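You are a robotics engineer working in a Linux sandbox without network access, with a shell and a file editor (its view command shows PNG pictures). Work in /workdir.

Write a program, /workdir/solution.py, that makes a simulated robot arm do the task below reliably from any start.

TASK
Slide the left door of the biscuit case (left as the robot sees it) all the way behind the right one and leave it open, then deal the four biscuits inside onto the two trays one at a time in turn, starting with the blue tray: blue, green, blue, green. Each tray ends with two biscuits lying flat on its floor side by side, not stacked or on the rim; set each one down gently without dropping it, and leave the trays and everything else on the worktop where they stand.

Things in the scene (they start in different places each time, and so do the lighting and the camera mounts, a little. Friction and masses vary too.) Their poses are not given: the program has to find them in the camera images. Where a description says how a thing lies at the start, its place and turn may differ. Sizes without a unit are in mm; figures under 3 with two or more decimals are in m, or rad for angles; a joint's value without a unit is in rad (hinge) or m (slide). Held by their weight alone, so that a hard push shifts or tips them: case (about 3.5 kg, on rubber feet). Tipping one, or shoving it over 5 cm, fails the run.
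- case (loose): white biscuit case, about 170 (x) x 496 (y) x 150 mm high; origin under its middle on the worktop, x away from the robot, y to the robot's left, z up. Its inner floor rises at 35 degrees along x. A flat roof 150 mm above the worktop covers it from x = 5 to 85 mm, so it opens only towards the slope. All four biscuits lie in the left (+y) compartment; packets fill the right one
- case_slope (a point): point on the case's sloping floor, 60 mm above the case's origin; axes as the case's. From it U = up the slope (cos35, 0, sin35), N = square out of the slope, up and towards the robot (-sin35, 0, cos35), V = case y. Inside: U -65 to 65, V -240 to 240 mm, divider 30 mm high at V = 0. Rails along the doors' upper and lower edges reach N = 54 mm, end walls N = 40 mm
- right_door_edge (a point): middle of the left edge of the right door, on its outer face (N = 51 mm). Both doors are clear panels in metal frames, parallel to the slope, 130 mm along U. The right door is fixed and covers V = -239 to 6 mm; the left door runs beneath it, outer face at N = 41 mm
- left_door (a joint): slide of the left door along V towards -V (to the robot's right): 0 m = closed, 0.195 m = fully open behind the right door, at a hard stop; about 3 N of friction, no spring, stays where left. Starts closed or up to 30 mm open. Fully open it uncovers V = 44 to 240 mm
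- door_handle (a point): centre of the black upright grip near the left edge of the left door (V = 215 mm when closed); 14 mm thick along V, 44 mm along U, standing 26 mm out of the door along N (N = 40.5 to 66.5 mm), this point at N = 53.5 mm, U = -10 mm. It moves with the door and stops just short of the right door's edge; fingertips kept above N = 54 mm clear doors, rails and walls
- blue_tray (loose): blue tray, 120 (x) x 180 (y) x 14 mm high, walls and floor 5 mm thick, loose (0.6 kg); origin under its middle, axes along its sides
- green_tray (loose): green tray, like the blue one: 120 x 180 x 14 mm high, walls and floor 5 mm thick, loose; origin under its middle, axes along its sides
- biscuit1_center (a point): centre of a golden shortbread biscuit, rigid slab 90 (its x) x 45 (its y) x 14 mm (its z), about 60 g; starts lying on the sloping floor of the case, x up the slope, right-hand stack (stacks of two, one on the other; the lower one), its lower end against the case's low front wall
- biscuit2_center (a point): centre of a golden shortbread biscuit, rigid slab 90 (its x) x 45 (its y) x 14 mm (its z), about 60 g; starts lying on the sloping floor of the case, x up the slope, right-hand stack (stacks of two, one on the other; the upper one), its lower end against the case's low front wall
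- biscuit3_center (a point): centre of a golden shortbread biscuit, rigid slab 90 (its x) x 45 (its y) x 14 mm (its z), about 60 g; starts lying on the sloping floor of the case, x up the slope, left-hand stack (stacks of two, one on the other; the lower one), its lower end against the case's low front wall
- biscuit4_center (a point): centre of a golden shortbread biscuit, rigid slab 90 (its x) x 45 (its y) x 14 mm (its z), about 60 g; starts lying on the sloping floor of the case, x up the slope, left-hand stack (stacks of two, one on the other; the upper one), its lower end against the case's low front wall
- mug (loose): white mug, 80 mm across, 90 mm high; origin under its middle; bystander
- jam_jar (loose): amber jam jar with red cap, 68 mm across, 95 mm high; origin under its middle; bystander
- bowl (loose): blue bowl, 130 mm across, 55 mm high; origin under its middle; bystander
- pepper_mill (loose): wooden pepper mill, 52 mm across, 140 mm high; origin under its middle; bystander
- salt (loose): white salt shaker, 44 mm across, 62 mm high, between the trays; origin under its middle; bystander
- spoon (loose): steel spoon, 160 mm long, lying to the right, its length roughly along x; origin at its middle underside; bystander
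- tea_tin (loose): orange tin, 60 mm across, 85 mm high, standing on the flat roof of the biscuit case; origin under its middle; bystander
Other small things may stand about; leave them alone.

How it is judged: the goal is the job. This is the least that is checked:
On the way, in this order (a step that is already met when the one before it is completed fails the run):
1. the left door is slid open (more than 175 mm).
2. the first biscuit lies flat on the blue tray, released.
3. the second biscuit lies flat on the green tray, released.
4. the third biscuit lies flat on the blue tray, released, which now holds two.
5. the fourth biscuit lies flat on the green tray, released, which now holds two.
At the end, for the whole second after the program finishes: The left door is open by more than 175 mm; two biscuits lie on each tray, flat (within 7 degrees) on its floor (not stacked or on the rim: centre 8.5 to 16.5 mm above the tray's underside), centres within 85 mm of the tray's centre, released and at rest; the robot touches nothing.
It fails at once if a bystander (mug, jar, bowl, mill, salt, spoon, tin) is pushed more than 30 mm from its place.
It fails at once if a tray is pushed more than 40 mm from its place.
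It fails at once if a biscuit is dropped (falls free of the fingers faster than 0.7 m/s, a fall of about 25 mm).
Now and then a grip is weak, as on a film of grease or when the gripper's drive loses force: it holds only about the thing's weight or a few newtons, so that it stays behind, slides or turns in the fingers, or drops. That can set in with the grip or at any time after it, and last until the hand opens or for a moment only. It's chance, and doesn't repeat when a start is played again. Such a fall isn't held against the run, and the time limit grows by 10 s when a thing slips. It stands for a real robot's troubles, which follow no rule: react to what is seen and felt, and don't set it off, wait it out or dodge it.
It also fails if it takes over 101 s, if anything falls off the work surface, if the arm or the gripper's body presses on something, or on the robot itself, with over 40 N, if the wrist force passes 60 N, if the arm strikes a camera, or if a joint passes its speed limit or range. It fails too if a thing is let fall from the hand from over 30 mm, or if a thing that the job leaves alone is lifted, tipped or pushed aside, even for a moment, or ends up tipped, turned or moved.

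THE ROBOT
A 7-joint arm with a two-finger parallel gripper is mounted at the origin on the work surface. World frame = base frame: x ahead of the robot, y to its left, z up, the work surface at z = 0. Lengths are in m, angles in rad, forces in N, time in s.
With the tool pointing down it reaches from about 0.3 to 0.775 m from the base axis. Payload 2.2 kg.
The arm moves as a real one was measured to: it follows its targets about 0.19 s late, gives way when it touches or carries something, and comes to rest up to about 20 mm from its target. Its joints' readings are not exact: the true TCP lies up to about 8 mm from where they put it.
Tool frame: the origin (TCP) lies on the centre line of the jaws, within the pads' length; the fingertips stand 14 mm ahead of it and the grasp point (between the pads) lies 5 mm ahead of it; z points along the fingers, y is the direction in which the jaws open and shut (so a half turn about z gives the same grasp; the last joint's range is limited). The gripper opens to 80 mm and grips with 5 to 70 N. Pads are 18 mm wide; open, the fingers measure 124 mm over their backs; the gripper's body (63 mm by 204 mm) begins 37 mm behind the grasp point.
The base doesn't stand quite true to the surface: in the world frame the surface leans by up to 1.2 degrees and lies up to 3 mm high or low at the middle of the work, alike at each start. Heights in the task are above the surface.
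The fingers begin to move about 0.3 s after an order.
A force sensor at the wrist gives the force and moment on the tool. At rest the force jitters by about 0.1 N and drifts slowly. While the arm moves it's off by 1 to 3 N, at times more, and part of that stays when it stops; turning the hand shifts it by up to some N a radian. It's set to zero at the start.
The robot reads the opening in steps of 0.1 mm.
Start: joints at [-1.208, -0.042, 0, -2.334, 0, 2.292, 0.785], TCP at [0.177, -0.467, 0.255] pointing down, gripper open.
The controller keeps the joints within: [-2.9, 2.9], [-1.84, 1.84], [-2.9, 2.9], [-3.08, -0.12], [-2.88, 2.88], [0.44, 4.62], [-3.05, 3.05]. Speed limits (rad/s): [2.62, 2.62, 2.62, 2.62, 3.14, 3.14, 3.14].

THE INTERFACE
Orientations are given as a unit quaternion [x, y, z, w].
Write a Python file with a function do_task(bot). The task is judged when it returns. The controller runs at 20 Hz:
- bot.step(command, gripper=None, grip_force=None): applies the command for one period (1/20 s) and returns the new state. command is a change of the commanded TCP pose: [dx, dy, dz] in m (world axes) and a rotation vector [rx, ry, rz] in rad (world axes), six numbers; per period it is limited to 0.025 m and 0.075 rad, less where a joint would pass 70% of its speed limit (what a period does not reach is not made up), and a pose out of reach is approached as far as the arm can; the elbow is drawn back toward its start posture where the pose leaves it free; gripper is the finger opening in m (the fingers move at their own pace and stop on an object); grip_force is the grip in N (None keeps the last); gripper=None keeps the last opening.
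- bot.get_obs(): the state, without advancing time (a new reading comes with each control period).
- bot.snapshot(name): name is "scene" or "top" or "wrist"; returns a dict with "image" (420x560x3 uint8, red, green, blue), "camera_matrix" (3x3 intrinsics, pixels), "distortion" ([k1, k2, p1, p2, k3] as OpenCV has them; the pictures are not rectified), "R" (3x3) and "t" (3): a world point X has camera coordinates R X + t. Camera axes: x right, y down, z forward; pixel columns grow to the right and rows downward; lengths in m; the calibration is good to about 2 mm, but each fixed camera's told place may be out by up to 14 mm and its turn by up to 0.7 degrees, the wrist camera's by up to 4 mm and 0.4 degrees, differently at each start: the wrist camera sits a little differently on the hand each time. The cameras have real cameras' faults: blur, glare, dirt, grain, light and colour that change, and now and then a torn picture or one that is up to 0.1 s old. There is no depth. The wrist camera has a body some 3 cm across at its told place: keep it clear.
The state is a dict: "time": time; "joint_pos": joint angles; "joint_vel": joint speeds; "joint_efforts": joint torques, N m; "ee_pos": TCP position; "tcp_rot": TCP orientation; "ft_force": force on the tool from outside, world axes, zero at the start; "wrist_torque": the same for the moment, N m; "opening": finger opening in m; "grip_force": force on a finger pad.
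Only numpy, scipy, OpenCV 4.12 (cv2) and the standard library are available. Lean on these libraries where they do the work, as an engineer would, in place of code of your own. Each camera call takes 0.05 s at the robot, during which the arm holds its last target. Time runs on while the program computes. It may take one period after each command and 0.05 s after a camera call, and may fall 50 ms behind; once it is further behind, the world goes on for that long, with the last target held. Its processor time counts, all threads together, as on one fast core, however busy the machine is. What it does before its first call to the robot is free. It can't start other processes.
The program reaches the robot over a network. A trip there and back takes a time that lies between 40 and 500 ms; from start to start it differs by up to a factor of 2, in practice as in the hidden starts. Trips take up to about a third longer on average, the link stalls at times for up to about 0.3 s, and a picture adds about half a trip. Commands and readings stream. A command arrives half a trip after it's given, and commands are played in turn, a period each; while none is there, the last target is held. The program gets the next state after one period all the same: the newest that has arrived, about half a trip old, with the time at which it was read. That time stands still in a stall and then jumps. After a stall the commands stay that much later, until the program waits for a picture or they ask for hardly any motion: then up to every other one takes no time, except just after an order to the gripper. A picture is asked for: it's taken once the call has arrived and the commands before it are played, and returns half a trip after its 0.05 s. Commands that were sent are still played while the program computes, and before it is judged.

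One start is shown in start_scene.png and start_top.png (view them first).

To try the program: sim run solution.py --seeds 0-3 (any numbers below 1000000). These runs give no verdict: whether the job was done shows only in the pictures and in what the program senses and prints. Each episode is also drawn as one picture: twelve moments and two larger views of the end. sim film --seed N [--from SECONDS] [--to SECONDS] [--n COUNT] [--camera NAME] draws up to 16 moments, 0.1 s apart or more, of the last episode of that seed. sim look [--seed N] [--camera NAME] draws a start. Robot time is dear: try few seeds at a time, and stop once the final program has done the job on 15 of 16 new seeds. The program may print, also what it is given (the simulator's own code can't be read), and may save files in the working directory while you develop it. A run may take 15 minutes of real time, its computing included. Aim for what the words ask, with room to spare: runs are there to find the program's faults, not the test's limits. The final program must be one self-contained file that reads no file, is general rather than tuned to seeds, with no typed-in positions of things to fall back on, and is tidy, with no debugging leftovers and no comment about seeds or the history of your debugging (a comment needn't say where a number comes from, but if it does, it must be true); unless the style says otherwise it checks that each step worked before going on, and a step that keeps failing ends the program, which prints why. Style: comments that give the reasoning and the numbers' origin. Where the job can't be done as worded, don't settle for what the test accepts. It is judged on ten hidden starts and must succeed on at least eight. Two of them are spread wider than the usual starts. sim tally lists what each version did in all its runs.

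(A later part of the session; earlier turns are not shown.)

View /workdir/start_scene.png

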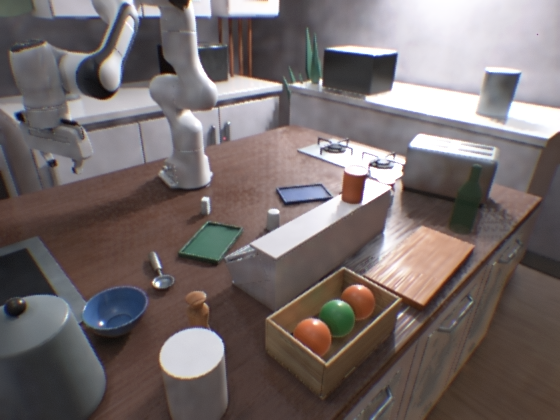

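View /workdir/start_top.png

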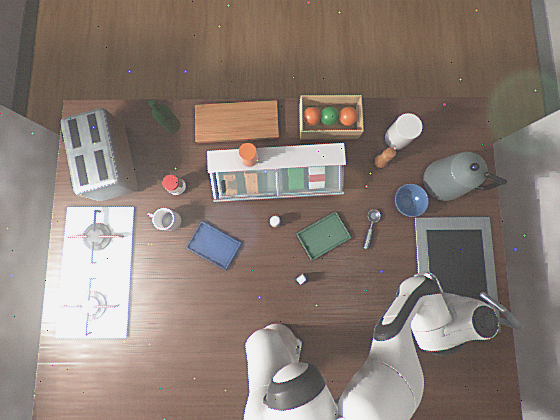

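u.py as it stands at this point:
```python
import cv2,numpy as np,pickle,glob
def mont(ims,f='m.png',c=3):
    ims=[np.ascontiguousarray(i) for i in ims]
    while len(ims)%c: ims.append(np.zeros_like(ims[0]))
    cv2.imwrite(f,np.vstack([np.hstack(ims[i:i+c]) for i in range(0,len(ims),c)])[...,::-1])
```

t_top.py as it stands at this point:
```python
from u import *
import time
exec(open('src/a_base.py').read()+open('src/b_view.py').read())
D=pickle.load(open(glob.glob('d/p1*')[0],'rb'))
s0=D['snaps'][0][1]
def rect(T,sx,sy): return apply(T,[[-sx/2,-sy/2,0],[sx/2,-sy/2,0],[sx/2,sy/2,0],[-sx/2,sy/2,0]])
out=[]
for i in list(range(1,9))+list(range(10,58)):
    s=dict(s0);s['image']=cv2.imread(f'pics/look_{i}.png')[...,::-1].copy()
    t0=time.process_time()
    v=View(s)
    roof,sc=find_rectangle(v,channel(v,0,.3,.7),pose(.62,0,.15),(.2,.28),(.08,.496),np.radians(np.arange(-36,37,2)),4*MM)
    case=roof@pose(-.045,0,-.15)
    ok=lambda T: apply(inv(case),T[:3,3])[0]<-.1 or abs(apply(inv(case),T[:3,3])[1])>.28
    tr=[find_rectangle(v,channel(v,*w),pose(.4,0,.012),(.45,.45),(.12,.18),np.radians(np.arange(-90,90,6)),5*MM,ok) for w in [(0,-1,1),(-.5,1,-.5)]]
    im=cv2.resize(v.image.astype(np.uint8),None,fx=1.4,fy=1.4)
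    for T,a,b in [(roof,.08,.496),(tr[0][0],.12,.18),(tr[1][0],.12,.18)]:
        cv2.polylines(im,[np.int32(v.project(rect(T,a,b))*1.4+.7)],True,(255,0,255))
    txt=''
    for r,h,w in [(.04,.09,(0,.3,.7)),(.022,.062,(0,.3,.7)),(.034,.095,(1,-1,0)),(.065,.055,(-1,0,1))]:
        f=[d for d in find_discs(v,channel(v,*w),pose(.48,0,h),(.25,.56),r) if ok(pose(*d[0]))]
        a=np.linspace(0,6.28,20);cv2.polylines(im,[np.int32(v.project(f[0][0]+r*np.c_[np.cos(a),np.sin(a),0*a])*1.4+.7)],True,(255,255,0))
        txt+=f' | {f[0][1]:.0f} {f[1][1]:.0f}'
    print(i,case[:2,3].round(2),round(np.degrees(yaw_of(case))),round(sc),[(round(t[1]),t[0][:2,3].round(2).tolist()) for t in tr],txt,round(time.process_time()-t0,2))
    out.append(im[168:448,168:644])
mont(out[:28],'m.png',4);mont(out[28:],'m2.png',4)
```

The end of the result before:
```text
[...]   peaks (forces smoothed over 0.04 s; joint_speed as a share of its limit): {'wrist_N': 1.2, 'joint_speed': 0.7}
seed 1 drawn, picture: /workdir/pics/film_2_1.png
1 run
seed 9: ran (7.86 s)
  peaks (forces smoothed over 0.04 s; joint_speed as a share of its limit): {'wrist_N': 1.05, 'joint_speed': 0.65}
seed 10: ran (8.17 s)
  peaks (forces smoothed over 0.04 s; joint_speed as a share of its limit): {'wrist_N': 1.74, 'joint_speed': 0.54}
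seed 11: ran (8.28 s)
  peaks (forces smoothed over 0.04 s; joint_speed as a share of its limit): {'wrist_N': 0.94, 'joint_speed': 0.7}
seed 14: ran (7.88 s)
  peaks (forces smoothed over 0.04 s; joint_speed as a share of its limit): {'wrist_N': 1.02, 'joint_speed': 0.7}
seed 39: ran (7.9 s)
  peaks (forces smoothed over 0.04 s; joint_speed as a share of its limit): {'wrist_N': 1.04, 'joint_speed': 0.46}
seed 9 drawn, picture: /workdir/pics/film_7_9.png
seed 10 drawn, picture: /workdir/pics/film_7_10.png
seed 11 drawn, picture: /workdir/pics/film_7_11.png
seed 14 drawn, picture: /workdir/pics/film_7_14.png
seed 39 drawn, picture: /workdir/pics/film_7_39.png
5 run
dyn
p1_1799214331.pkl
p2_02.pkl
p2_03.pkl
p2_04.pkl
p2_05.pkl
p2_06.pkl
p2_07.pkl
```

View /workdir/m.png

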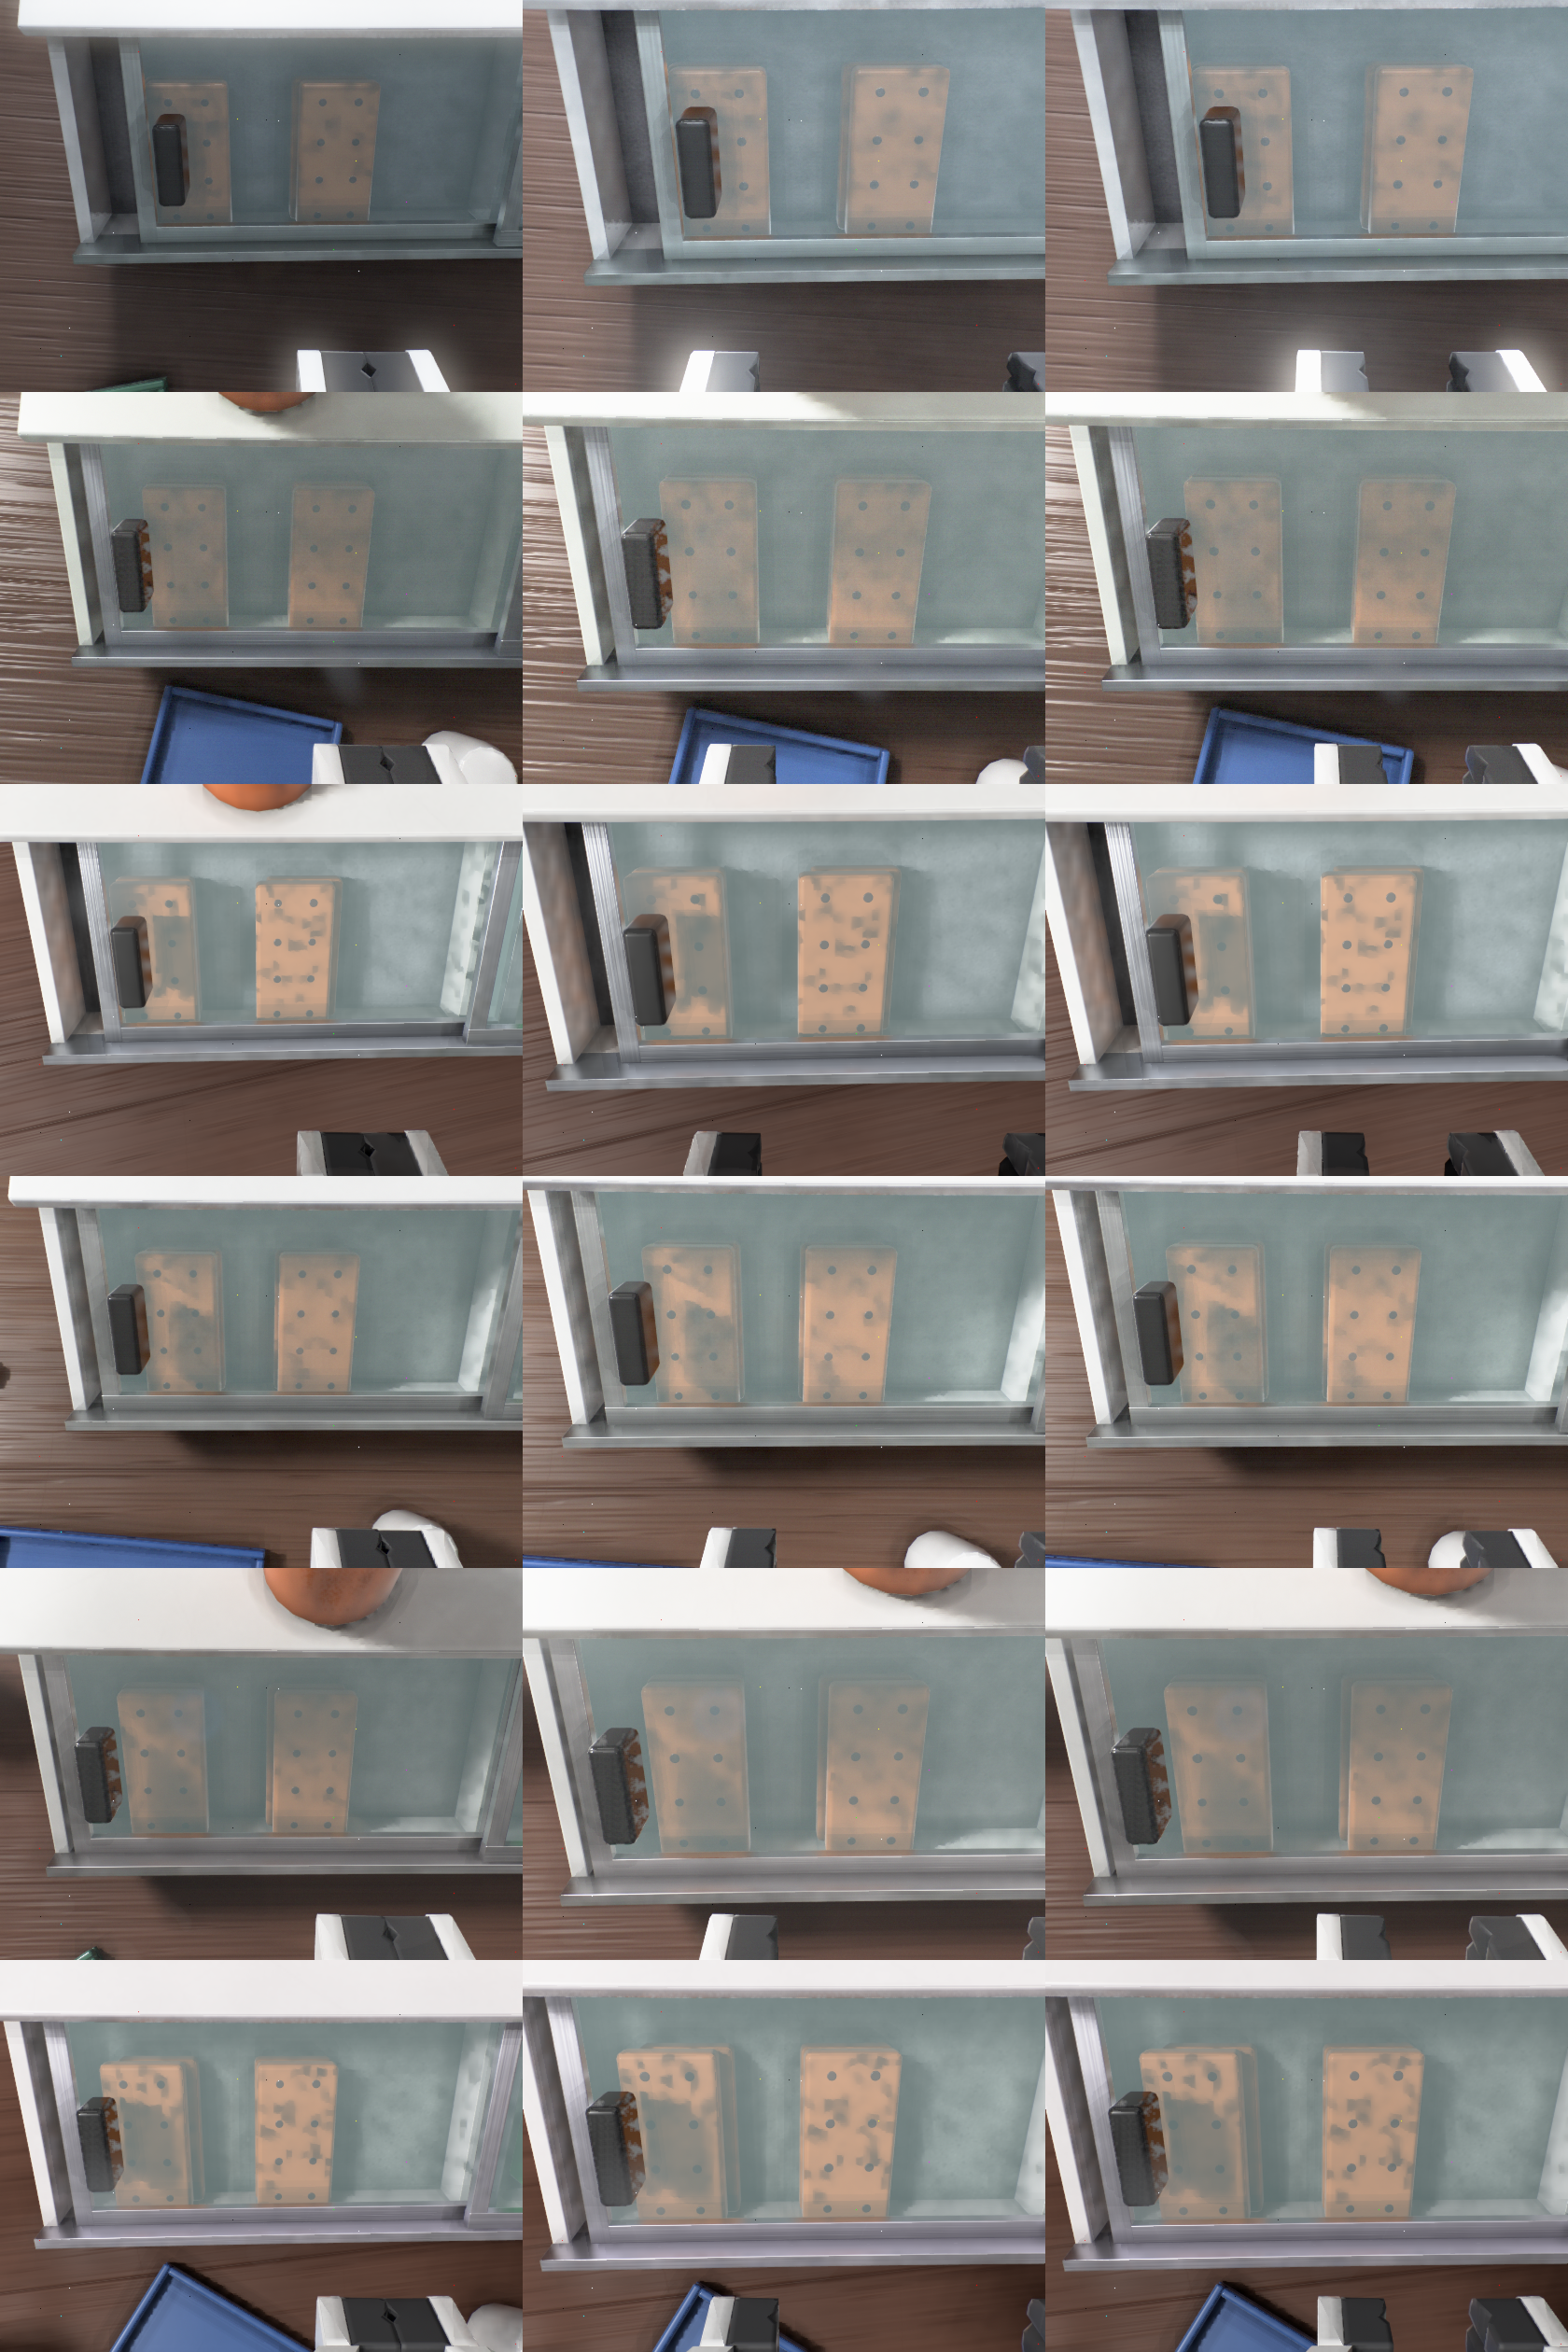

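```bash
cd /workdir; cat > t_dyn.py <<'E'
from u import *
exec(open('src/a_base.py').read()+open('src/b_view.py').read())
np.set_printoptions(precision=1,suppress=True,linewidth=200)
def P(o):
    T=np.eye(4);T[:3,:3]=Rotation.from_quat(o['tcp_rot']).as_matrix();T[:3,3]=o['ee_pos'];return T
def plot(series,f,W=1800,H=200):
    ims=[]
    for name,ys in series:
        im=np.full((H,W,3),255,np.uint8); lo=min(np.min(y) for y in ys);hi=max(np.max(y) for y in ys)
        cv2.line(im,(0,int(H-1-(0-lo)/(hi-lo)*(H-1))),(W,int(H-1-(0-lo)/(hi-lo)*(H-1))),(180,180,180))
        for y,c in zip(ys,[(255,0,0),(0,160,0),(0,0,255),(0,0,0),(200,0,200),(0,180,180),(200,150,0)]):
            cv2.polylines(im,[np.int32(np.c_[np.linspace(0,W-1,len(y)),H-1-(np.array(y)-lo)/(hi-lo)*(H-1)])],False,c)
        cv2.putText(im,f'{name} {lo:.3g}..{hi:.3g}',(5,15),0,.5,(0,0,0));im[-1]=0;ims.append(im)
    mont(ims,f,1)
if __name__=='__main__':
  crops=[]
  for f in sorted(glob.glob('d/p2*')):
    D=pickle.load(open(f,'rb'))
    for n,s,o in D['snaps'][1:]:
        v=View(s); M=inv(P(o))@inv(v.T); print(f,n,M[:3,3]*1000,np.degrees(Rotation.from_matrix(M[:3,:3]).as_rotvec()),o['opening'],o['time'],v.K[0,0],v.K[:2,2],s['distortion'])
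        pl=v.plan(v.image,P(o)@pose(.009,0,.006,rx=np.pi)@pose(ry=np.pi/2)@pose(rz=np.pi/2),(.045,.016),.0001*1.5)
        crops.append(pl.astype(np.uint8))
    N,o=D['log'][66];print('err',difference(P(o),N)*1000)
  mont(crops,'m2.png',3)
  D=pickle.load(open('d/p2_02.pkl','rb'));L=D['log']
  t=np.array([o['time'] for N,o in L]);q=np.array([o['joint_pos'] for N,o in L])
  e=np.array([difference(P(L[i][1]),L[max(0,i-8)][0]) for i in range(len(L))])*1000
  plot([('cmd',np.array([N[:3,3] for N,o in L]).T),('e',np.clip(e[:,:3].T,-20,20)),('er',np.clip(e[:,3:].T,-60,60)),('q',q.T),('f',np.array([o['ft_force'] for N,o in L]).T),('dt',[t-np.arange(len(t))*.05])],'m.png',H=250)
E
python3 t_dyn.py
```

View /workdir/m.png

View /workdir/m2.png

```text
d/p2_02.pkl far0 [ 75.9 -21.6 -78.6] [-16.1 -16.3  89. ] 0.00042300000000000004 3.6667 528.9375 [290.6 209.1] [0. 0. 0. 0. 0.]
d/p2_02.pkl near56 [ 76.1 -21.2 -78.6] [-16.2 -16.2  89. ] 0.055977000000000006 5.3917 528.9375 [290.6 209.1] [0. 0. 0. 0. 0.]
d/p2_02.pkl near20 [ 76.  -21.3 -78.6] [-16.2 -16.2  89. ] 0.020022 6.4167 528.9375 [290.6 209.1] [0. 0. 0. 0. 0.]
err [ -6.2  -1.2  -2.7 -24.8  13.5   8. ]
d/p2_03.pkl far0 [ 75.9 -22.1 -78.6] [-16.1 -16.3  89. ] 0.00042300000000000004 3.7167 528.9375 [290.6 209.1] [0. 0. 0. 0. 0.]
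d/p2_03.pkl near56 [ 76.1 -21.1 -78.5] [-16.2 -16.2  89. ] 0.055977000000000006 5.4667 528.9375 [290.6 209.1] [0. 0. 0. 0. 0.]
d/p2_03.pkl near20 [ 76.  -21.3 -78.6] [-16.2 -16.2  89. ] 0.020022 6.5333 528.9375 [290.6 209.1] [0. 0. 0. 0. 0.]
err [ -6.2  -0.6  -2.4 -19.2  16.2  10.4]
d/p2_04.pkl far0 [ 76.1 -21.  -78.5] [-16.2 -16.3  89. ] 0.00042300000000000004 3.8667 528.9375 [290.6 209.1] [0. 0. 0. 0. 0.]
d/p2_04.pkl near56 [ 76.  -21.4 -78.6] [-16.2 -16.2  89. ] 0.055977000000000006 5.7167 528.9375 [290.6 209.1] [0. 0. 0. 0. 0.]
d/p2_04.pkl near20 [ 76.  -21.3 -78.6] [-16.2 -16.2  89. ] 0.020022 6.8167 528.9375 [290.6 209.1] [0. 0. 0. 0. 0.]
err [ -6.2  -1.5  -2.  -20.3  19.1   6.2]
d/p2_05.pkl far0 [ 75.8 -22.8 -78.6] [-16.1 -16.4  89. ] 0.00042300000000000004 4.0083 528.9375 [290.6 209.1] [0. 0. 0. 0. 0.]
d/p2_05.pkl near56 [ 76.  -21.1 -78.5] [-16.2 -16.2  89. ] 0.055977000000000006 5.8167 528.9375 [290.6 209.1] [0. 0. 0. 0. 0.]
d/p2_05.pkl near20 [ 76.  -21.3 -78.6] [-16.2 -16.2  89. ] 0.020022 6.925 528.9375 [290.6 209.1] [0. 0. 0. 0. 0.]
err [ -6.2   0.3  -2.  -12.1  17.8  13.1]
d/p2_06.pkl far0 [ 76.1 -21.2 -78.5] [-16.2 -16.3  89. ] 0.00042300000000000004 3.725 528.9375 [290.6 209.1] [0. 0. 0. 0. 0.]
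d/p2_06.pkl near56 [ 76.  -21.3 -78.6] [-16.2 -16.2  89. ] 0.055977000000000006 5.4667 528.9375 [290.6 209.1] [0. 0. 0. 0. 0.]
d/p2_06.pkl near20 [ 76.  -21.3 -78.6] [-16.2 -16.2  89. ] 0.020022 6.5167 528.9375 [290.6 209.1] [0. 0. 0. 0. 0.]
err [ -5.   -3.4  -2.9 -24.8  15.6   5. ]
d/p2_07.pkl far0 [ 76.1 -21.  -78.6] [-16.2 -16.3  89. ] 0.00042300000000000004 3.725 528.9375 [290.6 209.1] [0. 0. 0. 0. 0.]
d/p2_07.pkl near56 [ 76.  -21.4 -78.6] [-16.2 -16.2  89. ] 0.055977000000000006 5.4917 528.9375 [290.6 209.1] [0. 0. 0. 0. 0.]
d/p2_07.pkl near20 [ 76.  -21.3 -78.6] [-16.2 -16.2  89. ] 0.020022 6.55 528.9375 [290.6 209.1] [0. 0. 0. 0. 0.]
err [ -5.9  -2.3  -2.6 -26.8  14.5   4.8]
```

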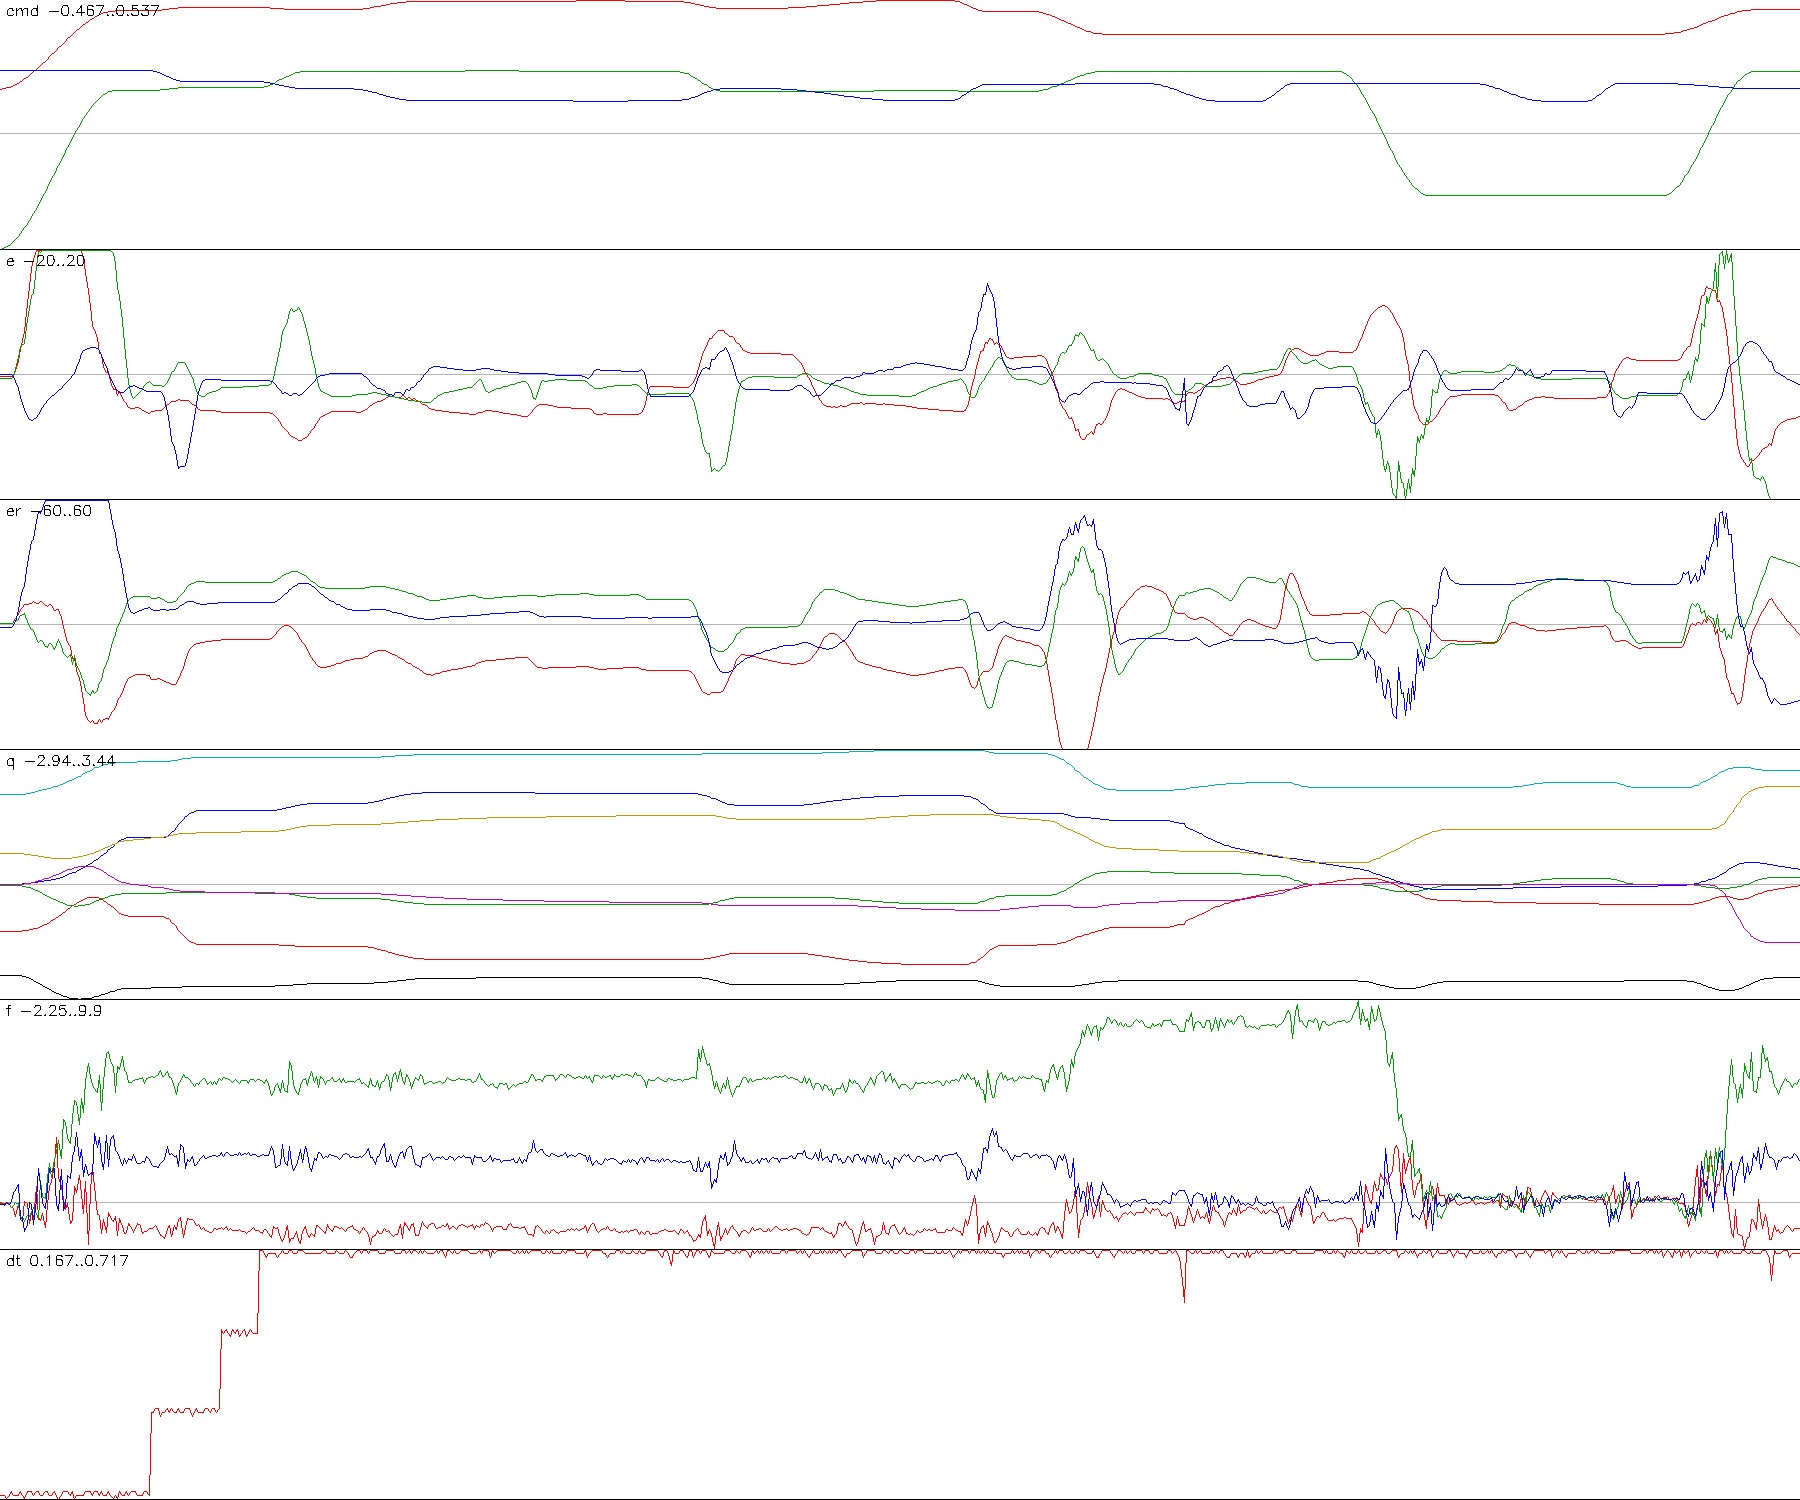

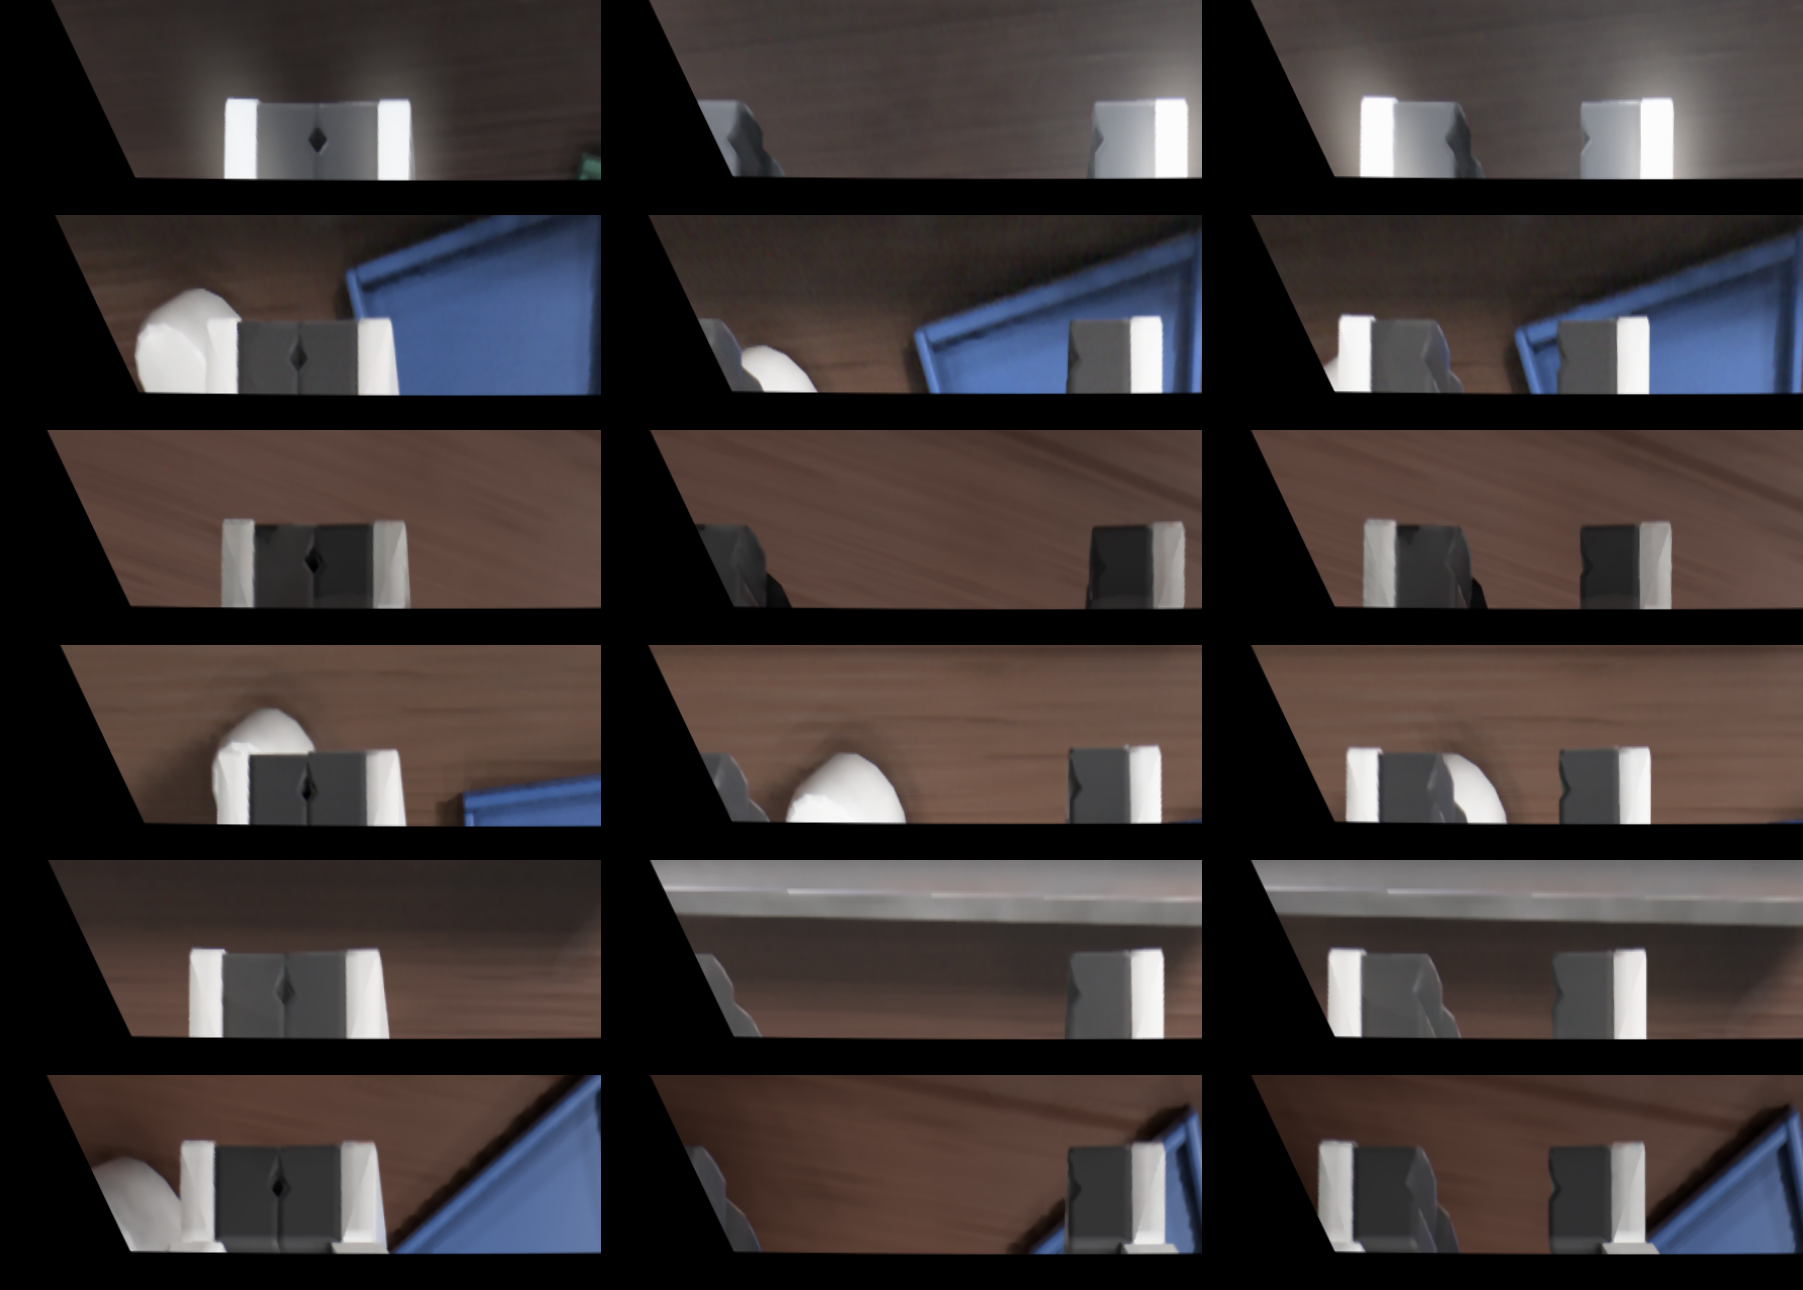

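```bash
cd /workdir; cat > t_ik.py <<'E'
from t_dyn import *
np.set_printoptions(precision=3)
DH=[(0,.333,0),(0,0,-1),(0,.316,1),(.0825,0,1),(-.0825,.384,-1),(0,0,1),(.088,0,1)]
LINK=[pose(rx=al*np.pi/2)@pose(a,0,d) for a,d,al in DH]
TOOL=pose(z=.107+.0984,rz=-np.pi/4)
def fk(q):
    T=np.eye(4);Z=[];O=[]
    for L,a in zip(LINK,q):
        T=T@L@pose(rz=a);Z.append(T[:3,2]);O.append(T[:3,3])
    T=T@TOOL;Z=np.array(Z)
    return T,np.vstack([np.cross(Z,T[:3,3]-np.array(O)).T,Z.T])
Q0=np.array([-1.208,-0.042,0,-2.334,0,2.292,0.785])
if __name__=='__main__':
  D=pickle.load(open('d/p2_02.pkl','rb'));L=D['log']
  for i in (0,300,600): print(difference(fk(L[i][1]['joint_pos'])[0],P(L[i][1]))*1000)
  q=np.array([o['joint_pos'] for N,o in L])
  # null-space speed vs pull
  rows=[]
  for i in range(5,len(q)-5):
    J=fk(q[i])[1];n=np.linalg.svd(J)[2][-1]; n*=np.sign(n[0])
    rows.append((n@(q[i+2]-q[i-2])/4*20,n@(Q0-q[i]),*n))
  rows=np.array(rows)
  plot([('cmd',np.array([N[:3,3] for N,o in L]).T),('q',q.T),('nv',[rows[:,0]]),('pull',[rows[:,1]]),('n',rows[:,2:].T)],'m.png',H=250)
  for i in range(0,len(q),20):print(i,q[i],rows[min(max(i-5,0),len(rows)-1),:2])
E
python3 t_ik.py
```

View /workdir/m.png

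```text
[ 0.    -0.001  0.2    0.    -0.     0.001]
[-0.112 -0.005  0.165 -0.001 -0.     0.001]
[-0.003 -0.001  0.2   -0.    -0.     0.001]
0 [-1.208 -0.036  0.    -2.334 -0.     2.292  0.785] [0.005 0.   ]
20 [-1.029 -0.277  0.088 -2.635  0.14   2.436  0.691] [ 0.092 -0.001]
40 [-0.342 -0.488  0.531 -2.915  0.465  2.928  0.777] [-0.006  0.217]
60 [-0.822 -0.229  1.198 -2.657 -0.011  3.133  1.141] [0.148 0.084]
80 [-1.232 -0.219  1.591 -2.634 -0.173  3.202  1.298] [-0.036  0.237]
100 [-1.541 -0.221  1.888 -2.608 -0.212  3.244  1.336] [-0.009  0.345]
120 [-1.544 -0.221  1.889 -2.606 -0.228  3.244  1.351] [-0.022  0.374]
140 [-1.591 -0.354  2.071 -2.54  -0.226  3.244  1.515] [-0.028  0.449]
160 [-1.595 -0.358  2.072 -2.537 -0.232  3.244  1.531] [-0.041  0.465]
180 [-1.858 -0.461  2.299 -2.449 -0.292  3.305  1.595] [-0.105  0.419]
200 [-1.92  -0.514  2.342 -2.404 -0.361  3.322  1.667] [ 0.067 -0.499]
220 [-1.923 -0.516  2.342 -2.396 -0.399  3.322  1.706] [ 0.037 -0.569]
240 [-1.932 -0.517  2.338 -2.395 -0.427  3.323  1.723] [ 0.033 -0.61 ]
260 [-1.933 -0.518  2.336 -2.394 -0.446  3.325  1.74 ] [ 0.028 -0.638]
280 [-1.937 -0.523  2.336 -2.391 -0.459  3.328  1.754] [ 0.013 -0.656]
300 [-1.937 -0.523  2.331 -2.391 -0.465  3.329  1.755] [ 0.001 -0.659]
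320 [-1.821 -0.41   2.099 -2.519 -0.541  3.356  1.716] [-0.045 -0.677]
340 [-1.769 -0.338  2.024 -2.578 -0.548  3.356  1.666] [-0.006 -0.663]
360 [-1.809 -0.338  2.065 -2.578 -0.548  3.358  1.663] [-0.029 -0.63 ]
380 [-1.968 -0.401  2.208 -2.531 -0.557  3.401  1.667] [ 0.05  -0.437]
400 [-2.043 -0.485  2.265 -2.47  -0.616  3.436  1.746] [ 0.081 -0.461]
420 [-2.048 -0.499  2.265 -2.456 -0.655  3.44   1.79 ] [ 0.04 -0.53]
440 [-1.608 -0.335  1.842 -2.584 -0.672  3.36   1.771] [0.147 0.973]
460 [-1.554 -0.295  1.809 -2.628 -0.555  3.348  1.651] [0.121 0.782]
480 [-1.295  0.155  1.708 -2.567 -0.603  2.737  1.212] [0.235 0.245]
500 [-1.101  0.32   1.638 -2.477 -0.488  2.416  0.905] [-0.064 -0.286]
520 [-1.057  0.289  1.589 -2.477 -0.428  2.419  0.857] [-0.075 -0.325]
540 [-0.53   0.265  1.04  -2.477 -0.414  2.559  0.844] [0.447 0.424]
560 [-0.24   0.231  0.761 -2.477 -0.296  2.607  0.761] [ 0.387 -0.039]
580 [-0.027 -0.008  0.587 -2.475  0.     2.485  0.552] [ 0.315 -0.418]
600 [ 0.146 -0.012  0.409 -2.476  0.001  2.481  0.552] [ 0.201 -0.665]
620 [-0.089 -0.186  0.047 -2.676  0.026  2.481  0.954] [-0.007 -0.737]
640 [-0.426 -0.029 -0.137 -2.498 -0.008  2.481  1.403] [-0.012 -0.664]
660 [-0.452 -0.026 -0.109 -2.495 -0.008  2.481  1.411] [-0.042 -0.624]
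680 [-0.48   0.099 -0.08  -2.495 -0.008  2.579  1.411] [-0.036 -0.51 ]
700 [-0.499  0.143 -0.061 -2.495 -0.008  2.62   1.411] [-0.021 -0.449]
720 [-0.511  0.033 -0.05  -2.474 -0.008  2.512  1.411] [-0.015 -0.511]
740 [-0.52  -0.007 -0.041 -2.474 -0.008  2.479  1.411] [-0.011 -0.519]
760 [-0.332 -0.101  0.197 -2.698 -0.073  2.818  1.447] [-0.006 -0.552]
780 [-0.202  0.145  0.532 -2.432 -1.471  2.922  2.492] [ 0.323 -0.21 ]
```

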